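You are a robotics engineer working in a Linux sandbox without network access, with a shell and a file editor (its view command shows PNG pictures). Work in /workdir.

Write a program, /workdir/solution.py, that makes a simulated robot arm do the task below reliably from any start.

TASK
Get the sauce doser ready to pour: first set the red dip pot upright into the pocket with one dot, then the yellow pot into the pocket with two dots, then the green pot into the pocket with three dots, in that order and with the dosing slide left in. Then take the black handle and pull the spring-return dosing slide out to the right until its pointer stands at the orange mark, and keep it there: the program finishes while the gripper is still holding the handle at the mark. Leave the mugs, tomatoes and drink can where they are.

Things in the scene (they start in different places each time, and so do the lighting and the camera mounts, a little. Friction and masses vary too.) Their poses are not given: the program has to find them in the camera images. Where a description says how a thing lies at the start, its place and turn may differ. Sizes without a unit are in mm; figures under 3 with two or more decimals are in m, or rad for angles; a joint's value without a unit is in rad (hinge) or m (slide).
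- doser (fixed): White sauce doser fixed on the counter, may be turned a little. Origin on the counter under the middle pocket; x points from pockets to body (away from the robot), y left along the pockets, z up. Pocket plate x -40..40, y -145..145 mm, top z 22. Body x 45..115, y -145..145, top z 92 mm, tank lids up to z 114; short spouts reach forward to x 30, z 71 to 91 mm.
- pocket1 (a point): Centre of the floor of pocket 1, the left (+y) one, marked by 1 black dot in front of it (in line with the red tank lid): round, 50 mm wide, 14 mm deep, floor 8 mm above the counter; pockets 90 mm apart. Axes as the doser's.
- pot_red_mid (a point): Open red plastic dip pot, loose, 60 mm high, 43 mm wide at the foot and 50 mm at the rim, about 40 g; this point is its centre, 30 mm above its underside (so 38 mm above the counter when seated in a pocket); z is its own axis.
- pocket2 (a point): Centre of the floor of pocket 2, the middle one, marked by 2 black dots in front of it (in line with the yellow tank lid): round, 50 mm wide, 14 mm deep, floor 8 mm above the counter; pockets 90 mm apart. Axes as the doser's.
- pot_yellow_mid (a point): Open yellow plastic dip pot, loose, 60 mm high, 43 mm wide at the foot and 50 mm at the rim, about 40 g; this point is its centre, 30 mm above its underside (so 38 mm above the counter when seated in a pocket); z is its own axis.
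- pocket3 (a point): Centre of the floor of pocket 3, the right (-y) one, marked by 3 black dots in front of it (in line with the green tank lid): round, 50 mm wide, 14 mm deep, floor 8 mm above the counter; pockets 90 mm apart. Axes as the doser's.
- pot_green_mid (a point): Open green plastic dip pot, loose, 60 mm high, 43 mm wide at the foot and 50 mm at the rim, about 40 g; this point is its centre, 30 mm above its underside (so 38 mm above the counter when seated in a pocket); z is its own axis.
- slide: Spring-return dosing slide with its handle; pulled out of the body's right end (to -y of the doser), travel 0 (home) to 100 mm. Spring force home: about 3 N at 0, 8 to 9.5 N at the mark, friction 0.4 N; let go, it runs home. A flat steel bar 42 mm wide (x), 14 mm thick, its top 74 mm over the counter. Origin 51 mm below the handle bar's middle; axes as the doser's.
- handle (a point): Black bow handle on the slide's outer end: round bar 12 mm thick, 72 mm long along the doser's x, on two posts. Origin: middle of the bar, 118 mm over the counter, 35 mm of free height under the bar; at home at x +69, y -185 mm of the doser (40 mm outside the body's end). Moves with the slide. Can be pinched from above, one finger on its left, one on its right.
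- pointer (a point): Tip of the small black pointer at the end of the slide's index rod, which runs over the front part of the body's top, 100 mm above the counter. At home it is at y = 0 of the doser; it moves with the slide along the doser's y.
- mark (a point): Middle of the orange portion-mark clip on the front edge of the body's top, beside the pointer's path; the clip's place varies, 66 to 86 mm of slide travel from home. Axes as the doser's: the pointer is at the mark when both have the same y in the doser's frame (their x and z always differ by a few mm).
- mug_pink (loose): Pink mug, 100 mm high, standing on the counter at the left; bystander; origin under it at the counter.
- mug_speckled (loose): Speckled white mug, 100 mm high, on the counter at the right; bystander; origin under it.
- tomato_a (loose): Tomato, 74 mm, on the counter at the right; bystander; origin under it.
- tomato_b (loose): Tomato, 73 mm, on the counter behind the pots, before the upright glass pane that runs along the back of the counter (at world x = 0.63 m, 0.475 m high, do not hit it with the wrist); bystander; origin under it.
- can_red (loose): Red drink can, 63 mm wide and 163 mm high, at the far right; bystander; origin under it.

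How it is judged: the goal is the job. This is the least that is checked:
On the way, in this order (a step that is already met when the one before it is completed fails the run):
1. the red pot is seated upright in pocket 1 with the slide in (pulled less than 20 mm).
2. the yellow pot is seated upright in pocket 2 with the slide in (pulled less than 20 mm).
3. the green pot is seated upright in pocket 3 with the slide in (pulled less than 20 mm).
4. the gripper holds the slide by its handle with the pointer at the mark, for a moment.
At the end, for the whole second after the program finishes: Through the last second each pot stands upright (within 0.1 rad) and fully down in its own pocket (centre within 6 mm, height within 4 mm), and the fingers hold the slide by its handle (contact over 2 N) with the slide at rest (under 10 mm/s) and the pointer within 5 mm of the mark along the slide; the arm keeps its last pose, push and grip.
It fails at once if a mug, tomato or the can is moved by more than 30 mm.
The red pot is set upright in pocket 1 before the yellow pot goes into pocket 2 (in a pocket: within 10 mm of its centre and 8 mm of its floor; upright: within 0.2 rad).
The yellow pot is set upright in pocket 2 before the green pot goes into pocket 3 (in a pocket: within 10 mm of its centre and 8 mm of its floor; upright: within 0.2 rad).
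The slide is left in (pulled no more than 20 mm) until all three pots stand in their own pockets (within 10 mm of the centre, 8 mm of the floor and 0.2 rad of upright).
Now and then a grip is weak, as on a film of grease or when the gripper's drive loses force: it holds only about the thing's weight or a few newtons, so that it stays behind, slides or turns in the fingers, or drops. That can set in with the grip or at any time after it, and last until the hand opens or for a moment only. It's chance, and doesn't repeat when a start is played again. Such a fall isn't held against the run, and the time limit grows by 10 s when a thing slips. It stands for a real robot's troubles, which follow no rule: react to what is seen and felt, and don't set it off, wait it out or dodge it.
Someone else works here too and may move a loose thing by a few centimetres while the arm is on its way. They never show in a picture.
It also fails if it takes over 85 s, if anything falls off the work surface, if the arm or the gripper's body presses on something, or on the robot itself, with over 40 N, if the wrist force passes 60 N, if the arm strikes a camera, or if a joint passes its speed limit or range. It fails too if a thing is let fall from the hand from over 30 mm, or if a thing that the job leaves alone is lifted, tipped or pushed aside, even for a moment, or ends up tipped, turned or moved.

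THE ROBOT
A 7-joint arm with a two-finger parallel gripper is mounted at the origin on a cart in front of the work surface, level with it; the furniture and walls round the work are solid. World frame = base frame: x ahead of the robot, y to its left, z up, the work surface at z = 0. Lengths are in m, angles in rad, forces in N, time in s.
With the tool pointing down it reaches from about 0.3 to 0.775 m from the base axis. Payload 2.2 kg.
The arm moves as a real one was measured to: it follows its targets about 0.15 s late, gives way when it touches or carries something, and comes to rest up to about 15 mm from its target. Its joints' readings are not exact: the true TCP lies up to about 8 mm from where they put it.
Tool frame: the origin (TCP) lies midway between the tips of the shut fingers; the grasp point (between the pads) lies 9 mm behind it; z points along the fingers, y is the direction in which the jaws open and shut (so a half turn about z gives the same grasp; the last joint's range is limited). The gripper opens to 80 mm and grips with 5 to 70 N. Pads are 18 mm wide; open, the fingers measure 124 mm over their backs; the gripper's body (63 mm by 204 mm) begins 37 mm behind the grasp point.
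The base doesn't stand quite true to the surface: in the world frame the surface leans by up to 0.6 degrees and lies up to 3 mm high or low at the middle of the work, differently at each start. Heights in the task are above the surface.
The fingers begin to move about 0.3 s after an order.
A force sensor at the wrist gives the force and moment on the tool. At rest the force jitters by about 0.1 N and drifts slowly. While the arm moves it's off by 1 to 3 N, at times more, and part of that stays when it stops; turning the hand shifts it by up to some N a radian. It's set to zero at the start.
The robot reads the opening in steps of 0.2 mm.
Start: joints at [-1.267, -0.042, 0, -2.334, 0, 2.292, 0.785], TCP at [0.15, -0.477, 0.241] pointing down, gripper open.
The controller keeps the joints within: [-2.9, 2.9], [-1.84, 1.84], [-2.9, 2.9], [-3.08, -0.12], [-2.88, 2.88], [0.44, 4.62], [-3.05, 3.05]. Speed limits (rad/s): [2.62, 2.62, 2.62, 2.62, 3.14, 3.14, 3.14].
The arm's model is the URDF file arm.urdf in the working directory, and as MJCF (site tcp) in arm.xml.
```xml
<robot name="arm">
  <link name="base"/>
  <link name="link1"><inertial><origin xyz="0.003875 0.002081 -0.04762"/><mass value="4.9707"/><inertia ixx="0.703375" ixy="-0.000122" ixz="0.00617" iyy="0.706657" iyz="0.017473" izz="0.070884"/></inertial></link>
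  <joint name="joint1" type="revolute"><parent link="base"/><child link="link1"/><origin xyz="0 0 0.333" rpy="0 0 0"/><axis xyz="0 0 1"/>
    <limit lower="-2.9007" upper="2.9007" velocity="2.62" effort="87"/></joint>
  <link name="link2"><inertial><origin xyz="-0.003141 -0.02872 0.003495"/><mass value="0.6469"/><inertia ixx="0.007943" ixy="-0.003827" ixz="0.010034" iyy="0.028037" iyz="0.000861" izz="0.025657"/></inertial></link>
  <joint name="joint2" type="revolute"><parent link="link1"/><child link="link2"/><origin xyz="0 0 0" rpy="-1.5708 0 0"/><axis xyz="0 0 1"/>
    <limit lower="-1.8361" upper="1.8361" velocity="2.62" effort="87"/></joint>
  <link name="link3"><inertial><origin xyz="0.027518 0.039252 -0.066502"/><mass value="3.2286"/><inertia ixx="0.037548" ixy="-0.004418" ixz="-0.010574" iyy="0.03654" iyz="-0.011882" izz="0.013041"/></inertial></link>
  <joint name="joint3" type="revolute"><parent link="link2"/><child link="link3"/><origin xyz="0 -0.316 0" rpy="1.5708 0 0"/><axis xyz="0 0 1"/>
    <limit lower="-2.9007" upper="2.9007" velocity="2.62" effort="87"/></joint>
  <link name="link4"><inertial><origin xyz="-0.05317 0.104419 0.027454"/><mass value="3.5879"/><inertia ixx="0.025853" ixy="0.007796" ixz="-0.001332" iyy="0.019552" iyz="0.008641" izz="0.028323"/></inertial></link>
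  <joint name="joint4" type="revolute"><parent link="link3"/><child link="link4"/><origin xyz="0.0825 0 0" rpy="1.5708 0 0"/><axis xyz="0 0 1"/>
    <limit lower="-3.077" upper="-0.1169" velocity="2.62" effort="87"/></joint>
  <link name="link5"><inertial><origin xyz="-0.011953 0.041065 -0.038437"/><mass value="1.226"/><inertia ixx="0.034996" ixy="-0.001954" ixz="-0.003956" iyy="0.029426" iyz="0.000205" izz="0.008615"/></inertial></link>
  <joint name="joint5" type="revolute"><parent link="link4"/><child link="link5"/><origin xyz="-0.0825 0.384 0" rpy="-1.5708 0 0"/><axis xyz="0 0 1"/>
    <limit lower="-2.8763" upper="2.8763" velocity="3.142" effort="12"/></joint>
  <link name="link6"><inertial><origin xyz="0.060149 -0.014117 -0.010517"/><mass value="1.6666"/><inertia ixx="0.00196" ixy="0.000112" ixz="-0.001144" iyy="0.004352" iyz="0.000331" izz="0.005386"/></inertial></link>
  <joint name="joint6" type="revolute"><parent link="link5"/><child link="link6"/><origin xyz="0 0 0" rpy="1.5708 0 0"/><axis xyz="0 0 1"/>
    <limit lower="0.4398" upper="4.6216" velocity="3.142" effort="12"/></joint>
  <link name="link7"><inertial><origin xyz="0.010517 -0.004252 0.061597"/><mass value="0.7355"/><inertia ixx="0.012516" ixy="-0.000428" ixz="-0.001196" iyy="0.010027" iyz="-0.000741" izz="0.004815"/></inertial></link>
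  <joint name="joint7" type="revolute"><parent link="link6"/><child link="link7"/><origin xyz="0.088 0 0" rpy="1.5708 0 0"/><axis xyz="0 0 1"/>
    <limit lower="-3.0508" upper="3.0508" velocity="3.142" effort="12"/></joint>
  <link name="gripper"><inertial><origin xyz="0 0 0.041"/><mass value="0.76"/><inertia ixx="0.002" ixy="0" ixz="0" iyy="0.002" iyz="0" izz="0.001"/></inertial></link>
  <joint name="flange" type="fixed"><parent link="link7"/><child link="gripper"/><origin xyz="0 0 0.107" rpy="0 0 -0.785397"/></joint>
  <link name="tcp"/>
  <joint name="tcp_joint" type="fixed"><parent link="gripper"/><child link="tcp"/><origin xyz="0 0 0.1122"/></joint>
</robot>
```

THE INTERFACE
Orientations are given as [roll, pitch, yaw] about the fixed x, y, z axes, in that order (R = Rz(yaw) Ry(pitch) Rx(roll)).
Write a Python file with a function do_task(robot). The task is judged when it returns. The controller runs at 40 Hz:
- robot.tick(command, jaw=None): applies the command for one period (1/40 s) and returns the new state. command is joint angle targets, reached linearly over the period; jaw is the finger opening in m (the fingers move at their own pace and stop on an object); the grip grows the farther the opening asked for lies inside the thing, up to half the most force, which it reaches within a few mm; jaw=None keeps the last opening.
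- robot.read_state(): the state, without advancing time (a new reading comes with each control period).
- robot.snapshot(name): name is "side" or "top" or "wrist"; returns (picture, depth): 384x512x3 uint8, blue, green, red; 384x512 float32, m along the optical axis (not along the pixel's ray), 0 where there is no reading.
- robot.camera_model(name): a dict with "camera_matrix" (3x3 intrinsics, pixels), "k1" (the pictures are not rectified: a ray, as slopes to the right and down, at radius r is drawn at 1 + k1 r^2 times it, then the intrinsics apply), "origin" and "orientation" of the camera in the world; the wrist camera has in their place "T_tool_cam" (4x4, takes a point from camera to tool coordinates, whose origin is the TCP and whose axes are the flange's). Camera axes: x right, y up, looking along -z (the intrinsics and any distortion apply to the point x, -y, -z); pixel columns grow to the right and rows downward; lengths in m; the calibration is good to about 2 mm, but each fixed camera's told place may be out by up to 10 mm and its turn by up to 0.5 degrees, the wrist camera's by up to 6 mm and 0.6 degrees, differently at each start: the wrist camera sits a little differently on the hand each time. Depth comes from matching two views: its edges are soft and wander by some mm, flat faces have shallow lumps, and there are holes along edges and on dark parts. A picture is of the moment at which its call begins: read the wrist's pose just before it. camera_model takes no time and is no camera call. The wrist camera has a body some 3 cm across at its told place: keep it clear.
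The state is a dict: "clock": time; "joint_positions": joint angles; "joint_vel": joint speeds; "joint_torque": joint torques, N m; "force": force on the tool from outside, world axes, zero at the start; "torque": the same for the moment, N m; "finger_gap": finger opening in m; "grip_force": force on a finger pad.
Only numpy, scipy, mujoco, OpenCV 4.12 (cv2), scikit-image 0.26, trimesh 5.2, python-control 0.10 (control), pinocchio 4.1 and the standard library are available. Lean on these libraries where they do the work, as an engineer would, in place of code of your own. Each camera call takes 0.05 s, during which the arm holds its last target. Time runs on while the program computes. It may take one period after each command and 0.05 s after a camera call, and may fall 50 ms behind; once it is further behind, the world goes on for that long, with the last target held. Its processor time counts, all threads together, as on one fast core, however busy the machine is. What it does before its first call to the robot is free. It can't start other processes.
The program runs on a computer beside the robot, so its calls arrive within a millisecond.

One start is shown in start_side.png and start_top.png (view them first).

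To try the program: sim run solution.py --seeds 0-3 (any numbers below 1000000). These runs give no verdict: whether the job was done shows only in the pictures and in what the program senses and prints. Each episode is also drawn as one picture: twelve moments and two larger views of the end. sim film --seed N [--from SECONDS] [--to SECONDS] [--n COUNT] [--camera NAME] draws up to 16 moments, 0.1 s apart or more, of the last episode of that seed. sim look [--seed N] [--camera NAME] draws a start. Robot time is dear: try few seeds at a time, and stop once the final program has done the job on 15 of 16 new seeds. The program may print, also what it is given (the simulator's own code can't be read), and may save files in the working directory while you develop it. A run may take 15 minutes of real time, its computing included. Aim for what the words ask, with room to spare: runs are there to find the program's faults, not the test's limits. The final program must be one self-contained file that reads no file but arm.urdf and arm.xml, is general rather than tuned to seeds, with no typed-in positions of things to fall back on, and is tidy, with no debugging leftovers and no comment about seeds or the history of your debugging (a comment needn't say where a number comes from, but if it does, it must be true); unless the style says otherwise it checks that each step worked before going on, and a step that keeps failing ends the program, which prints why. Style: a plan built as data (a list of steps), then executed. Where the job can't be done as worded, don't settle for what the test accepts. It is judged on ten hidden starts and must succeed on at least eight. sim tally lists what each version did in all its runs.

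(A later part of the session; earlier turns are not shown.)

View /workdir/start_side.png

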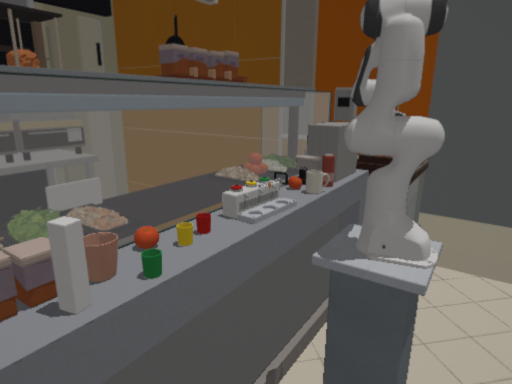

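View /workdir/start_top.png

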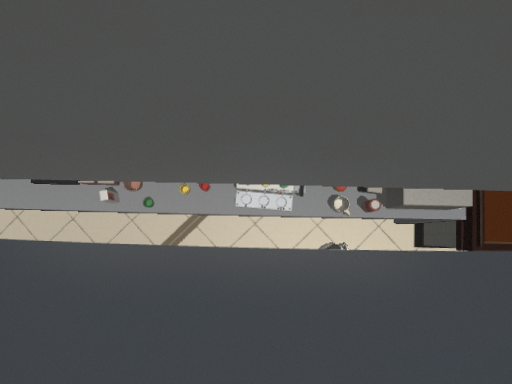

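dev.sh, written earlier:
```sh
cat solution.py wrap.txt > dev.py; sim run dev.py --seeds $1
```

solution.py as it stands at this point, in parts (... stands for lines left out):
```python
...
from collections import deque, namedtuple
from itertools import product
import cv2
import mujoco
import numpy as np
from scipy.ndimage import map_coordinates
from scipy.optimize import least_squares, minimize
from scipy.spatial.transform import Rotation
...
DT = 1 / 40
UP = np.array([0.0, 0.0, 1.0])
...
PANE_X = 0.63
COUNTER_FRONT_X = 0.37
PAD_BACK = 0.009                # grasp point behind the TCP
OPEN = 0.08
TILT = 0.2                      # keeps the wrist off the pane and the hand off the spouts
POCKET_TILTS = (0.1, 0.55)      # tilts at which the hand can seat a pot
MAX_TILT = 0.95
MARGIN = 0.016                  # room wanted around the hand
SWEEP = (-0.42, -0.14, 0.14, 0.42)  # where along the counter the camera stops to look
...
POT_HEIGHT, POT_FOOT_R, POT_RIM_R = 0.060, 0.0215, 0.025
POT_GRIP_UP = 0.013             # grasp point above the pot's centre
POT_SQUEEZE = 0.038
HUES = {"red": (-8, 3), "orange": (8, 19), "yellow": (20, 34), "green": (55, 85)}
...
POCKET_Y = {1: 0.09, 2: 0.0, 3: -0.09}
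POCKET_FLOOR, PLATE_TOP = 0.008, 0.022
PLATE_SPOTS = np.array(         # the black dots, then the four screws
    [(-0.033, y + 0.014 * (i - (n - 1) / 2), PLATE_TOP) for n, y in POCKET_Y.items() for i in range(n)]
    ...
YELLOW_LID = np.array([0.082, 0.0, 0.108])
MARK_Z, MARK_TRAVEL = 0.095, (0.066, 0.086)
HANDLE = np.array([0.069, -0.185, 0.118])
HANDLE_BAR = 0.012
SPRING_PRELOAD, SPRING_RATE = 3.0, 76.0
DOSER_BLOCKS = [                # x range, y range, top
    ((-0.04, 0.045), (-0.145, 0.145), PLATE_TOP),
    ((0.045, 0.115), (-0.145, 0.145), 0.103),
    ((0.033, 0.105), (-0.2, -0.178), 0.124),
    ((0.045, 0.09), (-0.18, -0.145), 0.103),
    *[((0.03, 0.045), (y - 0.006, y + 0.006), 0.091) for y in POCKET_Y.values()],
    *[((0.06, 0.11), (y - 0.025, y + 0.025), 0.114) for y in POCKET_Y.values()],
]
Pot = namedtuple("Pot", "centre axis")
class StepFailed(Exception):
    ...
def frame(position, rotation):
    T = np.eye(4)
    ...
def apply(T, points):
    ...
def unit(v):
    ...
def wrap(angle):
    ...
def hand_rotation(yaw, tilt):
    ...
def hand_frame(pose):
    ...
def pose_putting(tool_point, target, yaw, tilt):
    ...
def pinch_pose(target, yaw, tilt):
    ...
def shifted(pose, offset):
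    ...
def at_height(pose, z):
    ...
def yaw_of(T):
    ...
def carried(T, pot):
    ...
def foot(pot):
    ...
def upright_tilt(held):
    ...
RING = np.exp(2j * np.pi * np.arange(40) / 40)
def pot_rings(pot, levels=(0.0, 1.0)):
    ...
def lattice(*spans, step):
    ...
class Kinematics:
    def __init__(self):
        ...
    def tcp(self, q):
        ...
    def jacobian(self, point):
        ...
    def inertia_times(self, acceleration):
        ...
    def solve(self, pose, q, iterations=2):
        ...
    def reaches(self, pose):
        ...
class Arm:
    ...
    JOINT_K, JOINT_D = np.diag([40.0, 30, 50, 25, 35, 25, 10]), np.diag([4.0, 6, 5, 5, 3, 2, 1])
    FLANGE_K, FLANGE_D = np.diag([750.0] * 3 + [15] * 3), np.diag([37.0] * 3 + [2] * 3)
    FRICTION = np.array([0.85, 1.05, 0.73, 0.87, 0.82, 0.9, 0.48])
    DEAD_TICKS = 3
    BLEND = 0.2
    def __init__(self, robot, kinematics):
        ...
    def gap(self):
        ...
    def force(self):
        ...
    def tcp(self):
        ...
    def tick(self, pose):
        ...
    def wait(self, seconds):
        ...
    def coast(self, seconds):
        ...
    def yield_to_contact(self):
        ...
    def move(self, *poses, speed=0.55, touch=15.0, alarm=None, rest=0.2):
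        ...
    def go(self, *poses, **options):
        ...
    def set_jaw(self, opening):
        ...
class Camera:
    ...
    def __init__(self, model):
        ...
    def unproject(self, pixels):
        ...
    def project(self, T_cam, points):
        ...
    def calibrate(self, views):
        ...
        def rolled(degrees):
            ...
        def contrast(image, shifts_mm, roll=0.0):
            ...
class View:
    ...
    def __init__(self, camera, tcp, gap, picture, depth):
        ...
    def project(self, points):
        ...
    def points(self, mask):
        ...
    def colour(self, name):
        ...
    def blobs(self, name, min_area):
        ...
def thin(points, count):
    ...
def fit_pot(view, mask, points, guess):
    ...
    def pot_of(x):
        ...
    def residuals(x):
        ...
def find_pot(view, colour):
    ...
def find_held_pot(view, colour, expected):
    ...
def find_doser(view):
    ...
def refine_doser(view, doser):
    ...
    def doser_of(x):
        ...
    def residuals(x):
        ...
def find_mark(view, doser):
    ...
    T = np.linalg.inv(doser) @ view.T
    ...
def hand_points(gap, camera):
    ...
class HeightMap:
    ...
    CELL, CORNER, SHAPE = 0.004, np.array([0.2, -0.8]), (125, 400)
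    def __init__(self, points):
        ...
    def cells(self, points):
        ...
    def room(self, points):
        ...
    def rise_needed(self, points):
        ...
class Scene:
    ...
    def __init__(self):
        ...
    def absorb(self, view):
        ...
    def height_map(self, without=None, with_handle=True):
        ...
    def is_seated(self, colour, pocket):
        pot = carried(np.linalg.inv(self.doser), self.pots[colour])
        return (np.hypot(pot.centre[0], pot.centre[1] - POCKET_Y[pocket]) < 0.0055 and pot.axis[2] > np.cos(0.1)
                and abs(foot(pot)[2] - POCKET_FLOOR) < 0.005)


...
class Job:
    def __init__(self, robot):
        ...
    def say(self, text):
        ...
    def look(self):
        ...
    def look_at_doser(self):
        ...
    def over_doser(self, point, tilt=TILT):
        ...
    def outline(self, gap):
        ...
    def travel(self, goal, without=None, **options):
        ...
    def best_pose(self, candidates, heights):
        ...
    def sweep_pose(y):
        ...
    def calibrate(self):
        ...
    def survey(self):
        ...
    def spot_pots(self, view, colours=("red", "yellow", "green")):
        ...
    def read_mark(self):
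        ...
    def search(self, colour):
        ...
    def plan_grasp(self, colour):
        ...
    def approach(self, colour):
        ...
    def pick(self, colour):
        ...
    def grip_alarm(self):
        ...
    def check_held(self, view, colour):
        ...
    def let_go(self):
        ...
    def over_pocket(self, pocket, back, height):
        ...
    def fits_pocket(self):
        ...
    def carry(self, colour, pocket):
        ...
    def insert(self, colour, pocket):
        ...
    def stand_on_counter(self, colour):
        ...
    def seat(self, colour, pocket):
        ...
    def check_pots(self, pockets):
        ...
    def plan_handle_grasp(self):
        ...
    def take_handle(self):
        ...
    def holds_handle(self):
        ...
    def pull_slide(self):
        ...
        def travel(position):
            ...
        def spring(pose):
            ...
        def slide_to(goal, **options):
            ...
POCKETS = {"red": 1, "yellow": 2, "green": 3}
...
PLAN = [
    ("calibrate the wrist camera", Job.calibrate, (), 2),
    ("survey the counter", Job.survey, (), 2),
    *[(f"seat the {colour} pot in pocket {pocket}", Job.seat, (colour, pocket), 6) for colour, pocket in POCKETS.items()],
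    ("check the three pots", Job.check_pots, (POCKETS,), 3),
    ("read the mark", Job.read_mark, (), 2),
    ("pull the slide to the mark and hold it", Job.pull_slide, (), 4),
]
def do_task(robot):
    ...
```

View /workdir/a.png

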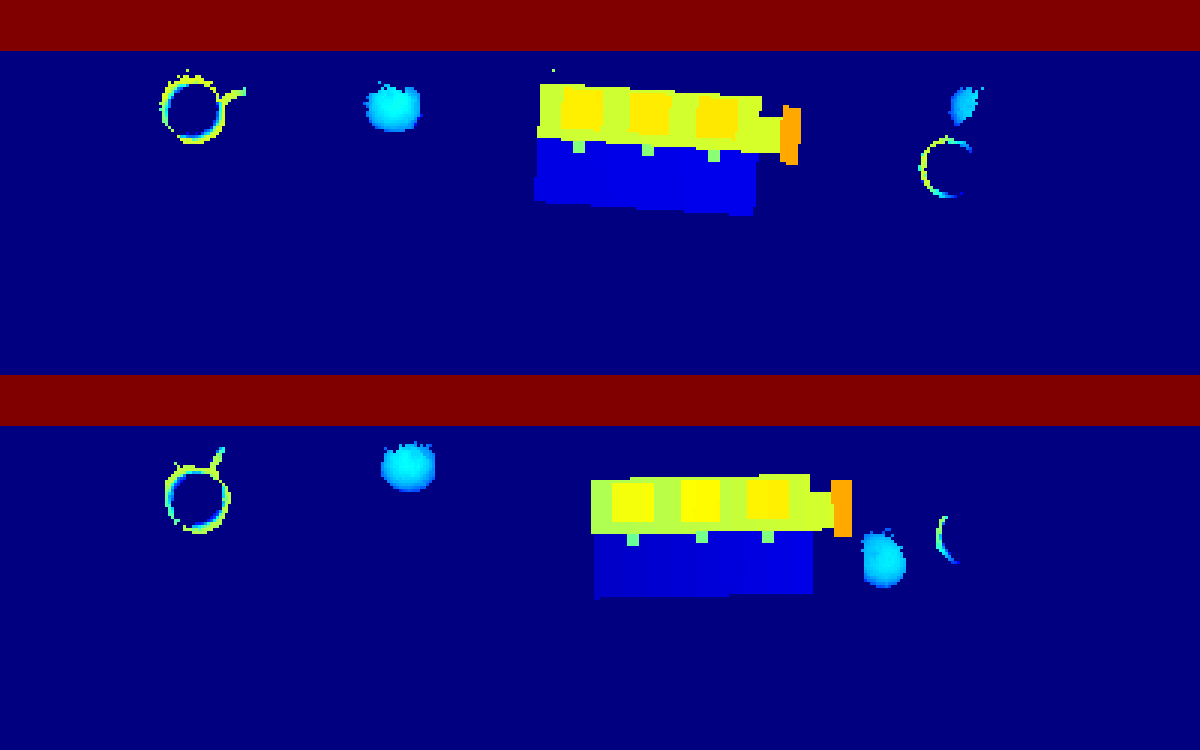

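```bash
cd /workdir; sed -i 's/pot.axis\[2\] > np.cos(0.1)/pot.axis[2] > np.cos(0.15)/' solution.py; sh dev.sh 2-3
```

```text
seed 2: ran (7.67 s)
  peaks (forces smoothed over 0.04 s; joint_speed as a share of its limit): {'wrist_N': 28.98, 'joint_speed': 1.0}
  printed:
    [  4.0 s] camera mount corrected by [4.3 0.7 2.3] mm
    [  4.0 s] calibrate the wrist camera: done
    [  5.3 s] survey the counter: the hand met something on its way
    [  6.4 s] survey the counter: the hand met something on its way
    [  6.4 s] giving up: could not survey the counter in 2 tries
    data/r_21050288.pkl
seed 3: stopped at 6.13 s: joint 6 passed its speed limit (6.13 s)
  peaks (forces smoothed over 0.04 s; joint_speed as a share of its limit): {'wrist_N': 39.54, 'joint_speed': 1.14}
  printed:
    [  4.0 s] camera mount corrected by [-0.7  1.4  5.1] mm
    [  4.0 s] calibrate the wrist camera: done
    [  5.3 s] survey the counter: the hand met something on its way
seed 2 drawn, picture: /workdir/pics/film_10_2.png
seed 3 drawn, picture: /workdir/pics/film_10_3.png
2 run
```

```bash
cd /workdir; cat > tr.py <<'E'
import pickle,sys,numpy as np
from solution import *
np.set_printoptions(suppress=True,linewidth=200,precision=1)
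d=pickle.load(open(sys.argv[1],'rb'));a,b,n=map(float,sys.argv[2:5]);k=Kinematics();L=d['log']
for i,(c,j,s,p) in enumerate(L):
    if a<=s['clock']<=b and i%n==0:
        t=k.tcp(s['joint_positions'])[:3,3]
        print('%.2f'%s['clock'],t*1e3,(t-L[max(i-3,0)][3][:3])*1e3,s['force'],'%.1f %.1f'%(s['finger_gap']*1e3,s['grip_force']),*([(c-s['joint_positions'])*1e3,s['joint_vel']] if len(sys.argv)>5 else []))
E
python3 tr.py data/r_21050288.pkl 0 2 8 1;python3 tr.py data/r_21050288.pkl 3.2 5.6 2 1
```

```text
0.07 [ 149.5 -476.9  238.9] [-0. -0. -0.] [-0.1 -0.  -0. ] 80.5 0.0 [  1.4 -22.9  -1.8 -23.3  -0.8  29.8  -1.9] [ 0. -0. -0.  0.  0. -0.  0.]
0.28 [ 149.7 -477.4  239.1] [-0.  -0.6  0.2] [ 0.  -0.3  0.1] 80.5 0.0 [ 13.3 -18.7  -9.8  -7.5   2.9 -10.4 -33.6] [ 0.   0.   0.   0.   0.   0.  -0.1]
0.47 [ 151.2 -477.1  239.2] [-0.4 -0.6 -0.1] [ 0.1  0.4 -0.4] 80.0 0.0 [ 18.9  -2.9  -9.3  18.7  -3.9 -42.5 -67.1] [ 0.   0.  -0.   0.  -0.  -0.  -0.2]
0.68 [ 156.7 -475.9  240.8] [ 0.  -0.5  0.3] [-0.2  0.5 -0.5] 80.0 0.0 [  24.2   10.3   -9.4   30.5  -15.7  -49.2 -112.7] [ 0.1  0.   0.   0.  -0.  -0.1 -0.4]
0.88 [ 165.8 -474.2  242.4] [-0.1 -0.8 -0.2] [ 0.8 -0.6  0.3] 80.0 0.0 [  33.6   10.2  -11.1   35.3  -19.5  -56.4 -164.7] [ 0.1  0.   0.   0.1 -0.  -0.1 -0.7]
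1.07 [ 179.9 -471.3  245.7] [ 0.1 -0.7 -0. ] [-0.5 -0.8  0.3] 80.0 0.0 [  41.1   12.9  -11.7   39.6  -26.6  -59.6 -214.4] [ 0.2  0.   0.   0.1 -0.  -0.1 -1. ]
1.27 [ 198.2 -467.2  249.9] [ 0.1 -0.5  0.1] [-1.  -1.5  0.6] 80.0 0.0 [  49.5   15.3  -13.4   43.1  -36.3  -58.7 -255.9] [ 0.2  0.   0.   0.1 -0.1 -0.1 -1.2]
1.48 [ 220.5 -462.5  254.8] [ 0.3 -0.4 -0. ] [ 0.5  0.1 -2. ] 80.0 0.0 [  54.4   13.6  -13.5   40.8  -44.7  -50.4 -289.3] [ 0.3  0.   0.   0.1 -0.1 -0.1 -1.4]
1.68 [ 245.7 -457.1  260.5] [ 0.4 -0.3 -0. ] [ 0.1  0.3 -0.6] 80.0 0.0 [  55.1    8.8  -14.    21.2  -48.1   10.7 -314. ] [ 0.3  0.  -0.   0.1 -0.2 -0.  -1.5]
1.88 [ 272.2 -451.   266.6] [-0.   0.1  0.1] [-0.3 -0.5  1.1] 80.0 0.0 [  51.7    5.4  -13.3   12.4  -42.7   34.1 -330.1] [ 0.3  0.   0.   0.1 -0.1  0.1 -1.6]
3.23 [ 411.4 -421.6  297.7] [-0.3  0.2 -0.4] [-0.3 -0.7 -0.2] 80.0 0.0 [ -26.6   12.1   28.6   32.6   40.   -35.  -120.8] [ 0.   0.   0.   0.1  0.1 -0.  -0.6]
3.27 [ 413.2 -421.1  298.1] [-0.3  0.3 -0.5] [-0.4 -0.2 -0.7] 80.0 0.0 [ -34.    11.    35.3   30.8   36.7  -34.5 -105.6] [-0.   0.   0.1  0.1  0.1 -0.  -0.5]
3.33 [ 414.8 -420.8  298.4] [-0.2  0.3 -0.5] [-0.2 -0.6  0.1] 80.0 0.0 [-40.5   9.9  41.2  29.   33.6 -33.7 -91.3] [-0.1  0.   0.1  0.1  0.1 -0.  -0.4]
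3.38 [ 416.2 -420.5  298.8] [-0.2  0.3 -0.4] [-0.6 -0.3  0.5] 80.0 0.0 [-44.2   8.8  44.3  27.1  30.8 -32.7 -77.9] [-0.1  0.   0.1  0.1  0.1 -0.  -0.4]
3.42 [ 417.2 -420.3  299.1] [-0.2  0.2 -0.3] [-0.6 -0.3  0.1] 80.0 0.0 [-43.7   7.9  43.5  25.3  28.4 -31.8 -65.7] [-0.1  0.   0.2  0.   0.1 -0.  -0.3]
3.48 [ 418.  -420.1  299.3] [-0.2  0.2 -0.3] [-0.9 -0.2 -0.1] 80.0 0.0 [-39.7   7.   39.4  23.9  26.6 -30.9 -55. ] [-0.2  0.   0.2  0.   0.  -0.  -0.2]
3.52 [ 418.6 -420.   299.5] [-0.3  0.2 -0.3] [-0.2 -0.3  0.2] 80.0 0.0 [-33.9   6.2  33.6  17.8  25.1 -12.4 -45.9] [-0.1  0.   0.1  0.   0.  -0.  -0.2]
3.58 [ 419.1 -420.   299.5] [-0.3  0.2 -0.3] [-0.2 -0.1  0.3] 80.0 0.0 [-27.6   5.4  27.3  13.8  24.   -1.5 -38.5] [-0.1  0.   0.1  0.   0.  -0.  -0.1]
3.62 [ 419.4 -420.   299.6] [-0.3  0.1 -0.4] [-0.4 -0.6  0.2] 80.0 0.0 [-22.5   1.4  21.9  11.5  23.6  -5.6 -32.8] [-0.1  0.   0.1  0.   0.   0.  -0.1]
3.67 [ 419.6 -420.   299.6] [-0.3  0.  -0.3] [-0.5 -0.6  0.3] 80.0 0.0 [-18.9  -5.7  18.2   3.6  23.4  -2.  -29.3] [-0.  0.  0.  0.  0.  0. -0.]
3.73 [ 419.6 -420.   299.6] [-0.4 -0.  -0.3] [-0.6 -0.4  0.3] 80.0 0.0 [-14.9  -4.9  14.7   2.   23.1   3.6 -27.5] [-0.  0.  0.  0.  0. -0. -0.]
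3.77 [ 419.6 -420.   299.7] [-0.4 -0.  -0.3] [-0.6 -0.3  0.2] 80.0 0.0 [-12.8  -6.6  13.1  -1.4  23.2  10.2 -27.5] [-0. -0. -0. -0.  0.  0. -0.]
3.83 [ 419.6 -420.   299.7] [-0.4 -0.  -0.3] [-0.6 -0.2  0.1] 80.0 0.0 [ -9.6  -7.2   9.5  -1.4  23.3   7.6 -27.8] [-0.  0. -0.  0.  0. -0. -0.]
3.88 [ 419.6 -420.   299.7] [-0.4  0.  -0.3] [-0.6 -0.2  0.2] 80.0 0.0 [ -9.7  -6.    9.3   0.3  23.5   5.8 -28.2] [ 0. -0. -0. -0. -0. -0. -0.]
3.92 [ 419.6 -420.   299.6] [-0.4  0.  -0.4] [-0.6 -0.2  0.2] 80.0 0.0 [ -9.4  -7.9   9.3  -1.2  23.5   7.  -28.4] [ 0. -0.  0.  0.  0.  0. -0.]
4.08 [ 419.6 -420.   299.7] [-0.4 -0.  -0.3] [-0.4 -0.3  0.1] 80.0 0.0 [ -9.4 -17.5  10.8 -14.   23.3  12.3 -27.6] [-0. -0.  0. -0.  0. -0.  0.]
4.12 [ 419.6 -420.   299.7] [-0.4 -0.  -0.3] [-0.5 -0.3  0.2] 80.0 0.0 [  5.8 -50.    6.  -54.8  23.5  37.6 -28.7] [ 0.  0. -0. -0. -0. -0. -0.]
4.17 [ 419.8 -419.9  299.7] [-0.2 -0.3 -0.3] [-1.1 -0.9  0.3] 80.0 0.0 [  9.8 -85.1  14.3 -95.6  25.2  48.6 -37.3] [-0. -0.  0. -0.  0.  0. -0.]
4.22 [ 420.  -418.4  299.6] [-0.  -1.2 -0.4] [-0.7 -1.9  0.2] 80.0 0.0 [  12.7 -125.2   26.8 -143.    28.9   61.7  -50.3] [ 0.  -0.1  0.1 -0.1  0.   0.  -0.1]
4.28 [ 420.3 -413.4  299.4] [ 0.3 -1.9 -0.6] [ 0.  -2.7  0.6] 80.0 0.0 [  11.5 -163.8   44.5 -187.6   34.3   75.9  -65.1] [ 0.  -0.2  0.1 -0.3  0.   0.  -0.1]
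4.33 [ 420.7 -403.7  299.1] [ 0.7 -2.3 -0.9] [ 0.6 -3.7 -0.3] 80.0 0.0 [   2.1 -196.3   69.8 -222.2   42.6   86.1  -80.9] [ 0.1 -0.4  0.2 -0.5  0.1  0.1 -0.2]
4.38 [ 421.4 -389.   299. ] [ 1.4 -2.  -1. ] [-2.4 -3.5 -0.2] 80.0 0.0 [ -42.3 -219.9  124.1 -242.7   57.1   87.5 -100.8] [ 0.1 -0.6  0.4 -0.8  0.1  0.1 -0.2]
4.42 [ 422.2 -369.6  299.2] [ 2.2 -1.3 -0.8] [-1.8 -2.7 -1. ] 80.0 0.0 [-103.2 -233.8  183.4 -247.1   84.7   79.9 -131.7] [-0.  -0.8  0.6 -0.9  0.2  0.1 -0.3]
4.47 [ 422.9 -346.1  299.8] [ 2.9 -0.1 -0.2] [-2.2 -0.5  1.5] 80.0 0.0 [-222.4 -254.9  311.3 -242.   139.    62.5 -173.2] [-0.1 -0.9  0.8 -1.   0.3  0.1 -0.3]
4.53 [ 422.7 -320.2  300.6] [2.7 0.5 0.6] [-2.7 -0.5  1.2] 80.0 0.0 [-1703.3  -546.6  1765.1  -190.9   639.7  -128.3  -243.2] [-0.5 -1.   1.2 -1.1  0.6  0.  -0.5]
4.58 [ 421.7 -294.1  302.3] [ 1.7 -0.4  2.3] [ 1.7  3.3 -3. ] 80.0 0.0 [ 601.1 -215.  -472.3 -220.1 -112.6   56.1   56.3] [-1.4 -1.2  2.1 -1.   1.2 -0.  -0.8]
4.62 [ 419.1 -270.3  307.9] [-0.9 -4.1  7.9] [10.   7.8 21.1] 80.0 0.0 [153.9 100.4 -38.1 -61.9 -19.2  83.3 -59.5] [-0.9 -1.3  1.3 -0.9 -0.1  0.  -0.2]
4.67 [ 403.7 -261.3  309. ] [-16.3 -22.1   9. ] [2.3 2.9 1.5] 80.0 0.0 [-1925.7  -788.6  2517.9   183.1  1156.7  -358.3  -196.5] [ 1.5 -1.  -1.4 -1.1 -1.8  0.   1. ]
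4.72 [ 393.2 -250.   303.6] [-26.   20.3  -4.3] [-6.4 15.8 -7.9] 80.0 0.0 [-644.2   45.7  671.9   59.6  101.4   32.  -127.6] [ 1.3 -0.  -1.  -0.4 -0.8 -0.1  0. ]
4.78 [ 408.6 -242.3  319.3] [-10.6  28.   11.5] [ 7.3  8.8 32.9] 80.0 0.0 [-706.1   56.4  667.5   81.5   82.4  -52.8 -148. ] [-1.2 -0.3  1.5  1.   1.2  0.3 -0.8]
4.83 [ 421.5 -242.3  331.8] [ 2.4 27.9 23.9] [3.  0.1 8.7] 80.0 0.0 [-634.2  139.1  581.6   39.3   58.4   24.6 -122. ] [-2.   0.1  2.2  0.4  0.2 -0.  -0.4]
4.88 [ 425.8 -239.4  323.5] [ 6.6 30.8 15.6] [ 2.4 -0.4 10.4] 80.0 0.0 [-530.    93.8  455.6   29.8   56.9  -21.4 -130. ] [-2.2  0.3  2.4  0.1  0.2 -0.3 -0.5]
4.92 [ 426.5 -234.6  302.2] [ 7.4 35.6 -5.8] [-1.8 -0.6  1.7] 80.0 0.0 [-414.9   60.6  320.5   39.2   37.6  -43.  -106.9] [-2.3  0.6  2.6 -0.1  0.2  0.  -0.5]
4.97 [ 425.3 -230.4  277.4] [  6.9  39.9 -33.5] [ 3.6  6.6 -7.6] 80.0 0.0 [-297.9   32.   188.4   50.    16.7  -60.6  -75.6] [-2.3  0.6  2.4 -0.   0.1 -0.  -0.3]
5.03 [ 418.9 -236.8  260.1] [  2.1  33.5 -57.2] [ 3.1  4.6 -6.9] 80.0 0.0 [-185.    15.8   79.1   54.4   14.5  -71.4  -64. ] [-2.1  0.3  1.4  0.   0.  -0.  -0.3]
5.08 [ 409.3 -252.8  252.8] [ -5.8  17.5 -71.3] [ 0.3 -0.2 -5.5] 80.0 0.0 [-89.7   1.8  19.4  49.9  15.9 -73.1 -49.4] [-1.4  0.2  0.6  0.1  0.  -0.  -0.5]
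5.12 [ 400.1 -269.8  252. ] [-14.2   0.5 -75.5] [-1.3 -3.6 -2.9] 80.0 0.0 [  5.6  -8.6  -5.5  35.1  15.  -62.3  17.8] [-0.8  0.2  0.   0.2  0.  -0.2 -0.4]
5.17 [ 394.  -282.2  254.2] [-20.1 -11.9 -73.6] [-4.3 -6.8 -0.9] 80.0 0.0 [ 30.  -32.9  13.9  11.9  41.7 -42.4  35.3] [-0.4  0.2 -0.1  0.3 -0.  -0.3 -0.3]
5.22 [ 393.9 -285.6  256.4] [-20.2 -15.3 -71.5] [-4.  -5.6  0.7] 80.0 0.0 [ 32.2 -54.   28.  -21.6  46.7   4.8  32.4] [ 0.   0.2  0.   0.2  0.1 -0.2  0. ]
5.28 [ 399.1 -280.7  257.1] [-15.1 -10.4 -70.8] [-0.2 -2.6  1.4] 80.0 0.0 [ 20.5 -58.5  20.  -37.1  -2.1  39.3  43.8] [ 0.2  0.1  0.1  0.1  0.2 -0.   0.1]
5.33 [ 404.6 -272.5  256.2] [ -9.5  -2.2 -71.6] [ 1.2  0.8 -0.5] 80.0 0.0 [ -3.  -56.1   3.6 -32.7 -13.8  37.6  27.3] [ 0.2 -0.   0.2 -0.   0.1 -0.   0.2]
5.38 [ 407.7 -266.   255.2] [ -6.4   4.3 -72.7] [ 1.3  3.5 -1.2] 80.0 0.0 [-18.5 -33.7 -16.3  -2.3 -10.   19.   -2.2] [ 0.1 -0.1  0.1 -0.1 -0.   0.1  0.2]
5.42 [ 407.3 -264.9  255.4] [ -6.8   5.9 -72.4] [-0.   3.1 -1.5] 80.0 0.0 [-20.2  13.3 -36.6  43.1  22.1  -9.9  -0.3] [-0.  -0.2 -0.  -0.1 -0.   0.  -0. ]
5.47 [ 405.2 -269.   257.7] [ -9.1   4.8 -69.5] [-0.3  1.8 -1.6] 80.0 0.0 [ -1.2  38.7 -68.7  85.6  28.  -26.1  15.5] [-0.1 -0.1 -0.2  0.1 -0.   0.  -0. ]
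5.53 [ 403.7 -276.8  262.5] [-10.8   3.9 -63.4] [-2.8  2.  -2.7] 80.0 0.0 [  19.8   60.1 -110.   146.    39.1  -54.3   37.1] [-0.1  0.  -0.3  0.2  0.   0.   0. ]
5.58 [ 404.7 -288.1  271.9] [-10.2   3.8 -52. ] [-3.   3.8 -3.8] 80.0 0.0 [  29.1   63.3 -141.6  199.4   56.8  -62.6   68.9] [ 0.   0.1 -0.5  0.5  0.1 -0.   0. ]
```

```bash
cd /workdir; cat > sm.py <<'E'
from solution import *
k=Kinematics()
for p in ((.46,-.29,.045,.12,.2),(.46,-.29,.13,.12,.2),(.46,-.29,.045,0,.2),(.46,-.29,.045,.12,.35),(.46,-.26,.19,.12,.2),(.5,-.37,.17,.12,.1),(.55,-.38,.11,.12,.1),(.56,-.46,.11,.12,.1)):
  p=np.array(p);o=[]
  for q3 in(0,.3,.6,.9):
    def f(y):
        T=k.tcp(np.insert(y,2,q3));return np.r_[T[:3,3]-p[:3],Rotation.from_matrix(T[:3,:3].T@hand_rotation(*p[3:])).as_rotvec()]
    r=least_squares(f,[-.6-q3*.7,.5,-2,0,2.3,-3]);o.append((r.x[[1,5]].round(2).tolist()))
  print(p,round(np.arctan2(p[1],p[0])-2.356-p[3],2),o)
E
python3 sm.py
cat > probe5.py <<'E'
from solution import *
def do_task(robot):
    import pickle
    k=Kinematics();cam=Camera(robot.camera_model('wrist'));s=robot.read_state()
    v=View(cam,k.tcp(s['joint_positions']),s['finger_gap'],*robot.snapshot('wrist'));c=cam.calibrate([v])
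    m=robot.camera_model('side');c2=Camera({**m,'T_tool_cam':np.eye(4)});T=frame(m['origin'],Rotation.from_euler('xyz',m['orientation']).as_matrix())
    v=View(c2,T,.08,*robot.snapshot('side'));o=[]
    for n in('red','green'):
        P=v.points(cv2.inRange(v.hsv,(55,90,30),(85,255,255)) if n=='green' else v.colour(n));P=P[(abs(P[:,2]-.105)<.02)&(P[:,0]<.61)&(P[:,0]>.49)&(abs(P[:,1]+.1)<.3)];o.append(np.median(P,0))
    d=o[0]-o[1];print('CAL',c.round(1),'lid',((o[0]+o[1])/2).round(3),round(-d[0]/d[1],2))
E
(cat solution.py; tail -n +2 probe5.py) > p5.py; sim run p5.py --seeds 10-25 | grep CAL
```

```text
[ 0.46  -0.29   0.045  0.12   0.2  ] -3.04 [[0.46, -3.5], [0.48, -3.13], [0.58, -2.66], [0.79, -2.36]]
[ 0.46 -0.29  0.13  0.12  0.2 ] -3.04 [[0.24, -3.33], [0.25, -3.21], [0.3, -3.05], [0.41, -2.8]]
[ 0.46  -0.29   0.045  0.     0.2  ] -2.92 [[0.46, -3.35], [0.48, -2.92], [0.59, -2.46], [0.79, -2.2]]
[ 0.46  -0.29   0.045  0.12   0.35 ] -3.04 [[0.47, -4.04], [0.48, -3.84], [0.61, -2.76], [0.85, -2.3]]
[ 0.46 -0.26  0.19  0.12  0.2 ] -2.99 [[0.07, -3.21], [0.07, -3.18], [0.09, -3.14], [0.11, -3.09]]
[ 0.5  -0.37  0.17  0.12  0.1 ] -3.11 [[0.37, -3.21], [0.38, -3.09], [0.44, -2.96], [0.57, -2.79]]
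[ 0.55 -0.38  0.11  0.12  0.1 ] -3.08 [[0.59, -3.17], [0.61, -3.0], [0.7, -2.82], [0.86, -2.64]]
[ 0.56 -0.46  0.11  0.12  0.1 ] -3.16 [[0.75, -3.25], [0.78, -3.09], [0.86, -2.93], [1.02, -2.78]]
    CAL [ 3.4  5.5  0.1 -0.2] lid [ 0.537 -0.092  0.1  ] -0.06
    CAL [4.4 0.1 1.3 0.4] lid [ 0.548 -0.051  0.108] -0.12
    CAL [-2.4  2.   6.4  0.1] lid [0.55  0.041 0.108] -0.03
    CAL [-0.1 -1.3  5.8  0.4] lid [ 0.545 -0.076  0.102] -0.06
    CAL [2.3 0.2 4.  0.1] lid [ 0.567 -0.109  0.104] 0.07
    CAL [-1.7  7.   6.4  0.1] lid [ 0.545 -0.11   0.096] -0.07
    CAL [2.5 2.6 6.3 0.4] lid [ 0.557 -0.085  0.114] -0.01
    CAL [-4.   2.5  6.5  0.6] lid [ 0.517 -0.107  0.112] -0.04
    CAL [2.9 0.5 7.2 0.5] lid [ 0.527 -0.09   0.102] -0.07
    CAL [1.5 4.6 3.  0.4] lid [ 0.563 -0.123  0.106] -0.04
    CAL [-0.9  1.5  5.1 -0.2] lid [ 0.569 -0.148  0.113] 0.02
    CAL [-2.2  1.6  4.3  0.2] lid [ 0.548 -0.178  0.096] -0.08
    CAL [ 2.1  1.1  1.2 -0. ] lid [ 0.538 -0.019  0.1  ] -0.0
    CAL [0.5 1.  7.9 0.5] lid [ 0.545 -0.021  0.101] -0.06
    CAL [-4.5  6.3  0.6 -0.2] lid [ 0.552 -0.078  0.11 ] -0.01
    CAL [ 2.5  5.5  3.5 -0.3] lid [ 0.541 -0.194  0.106] -0.04
```

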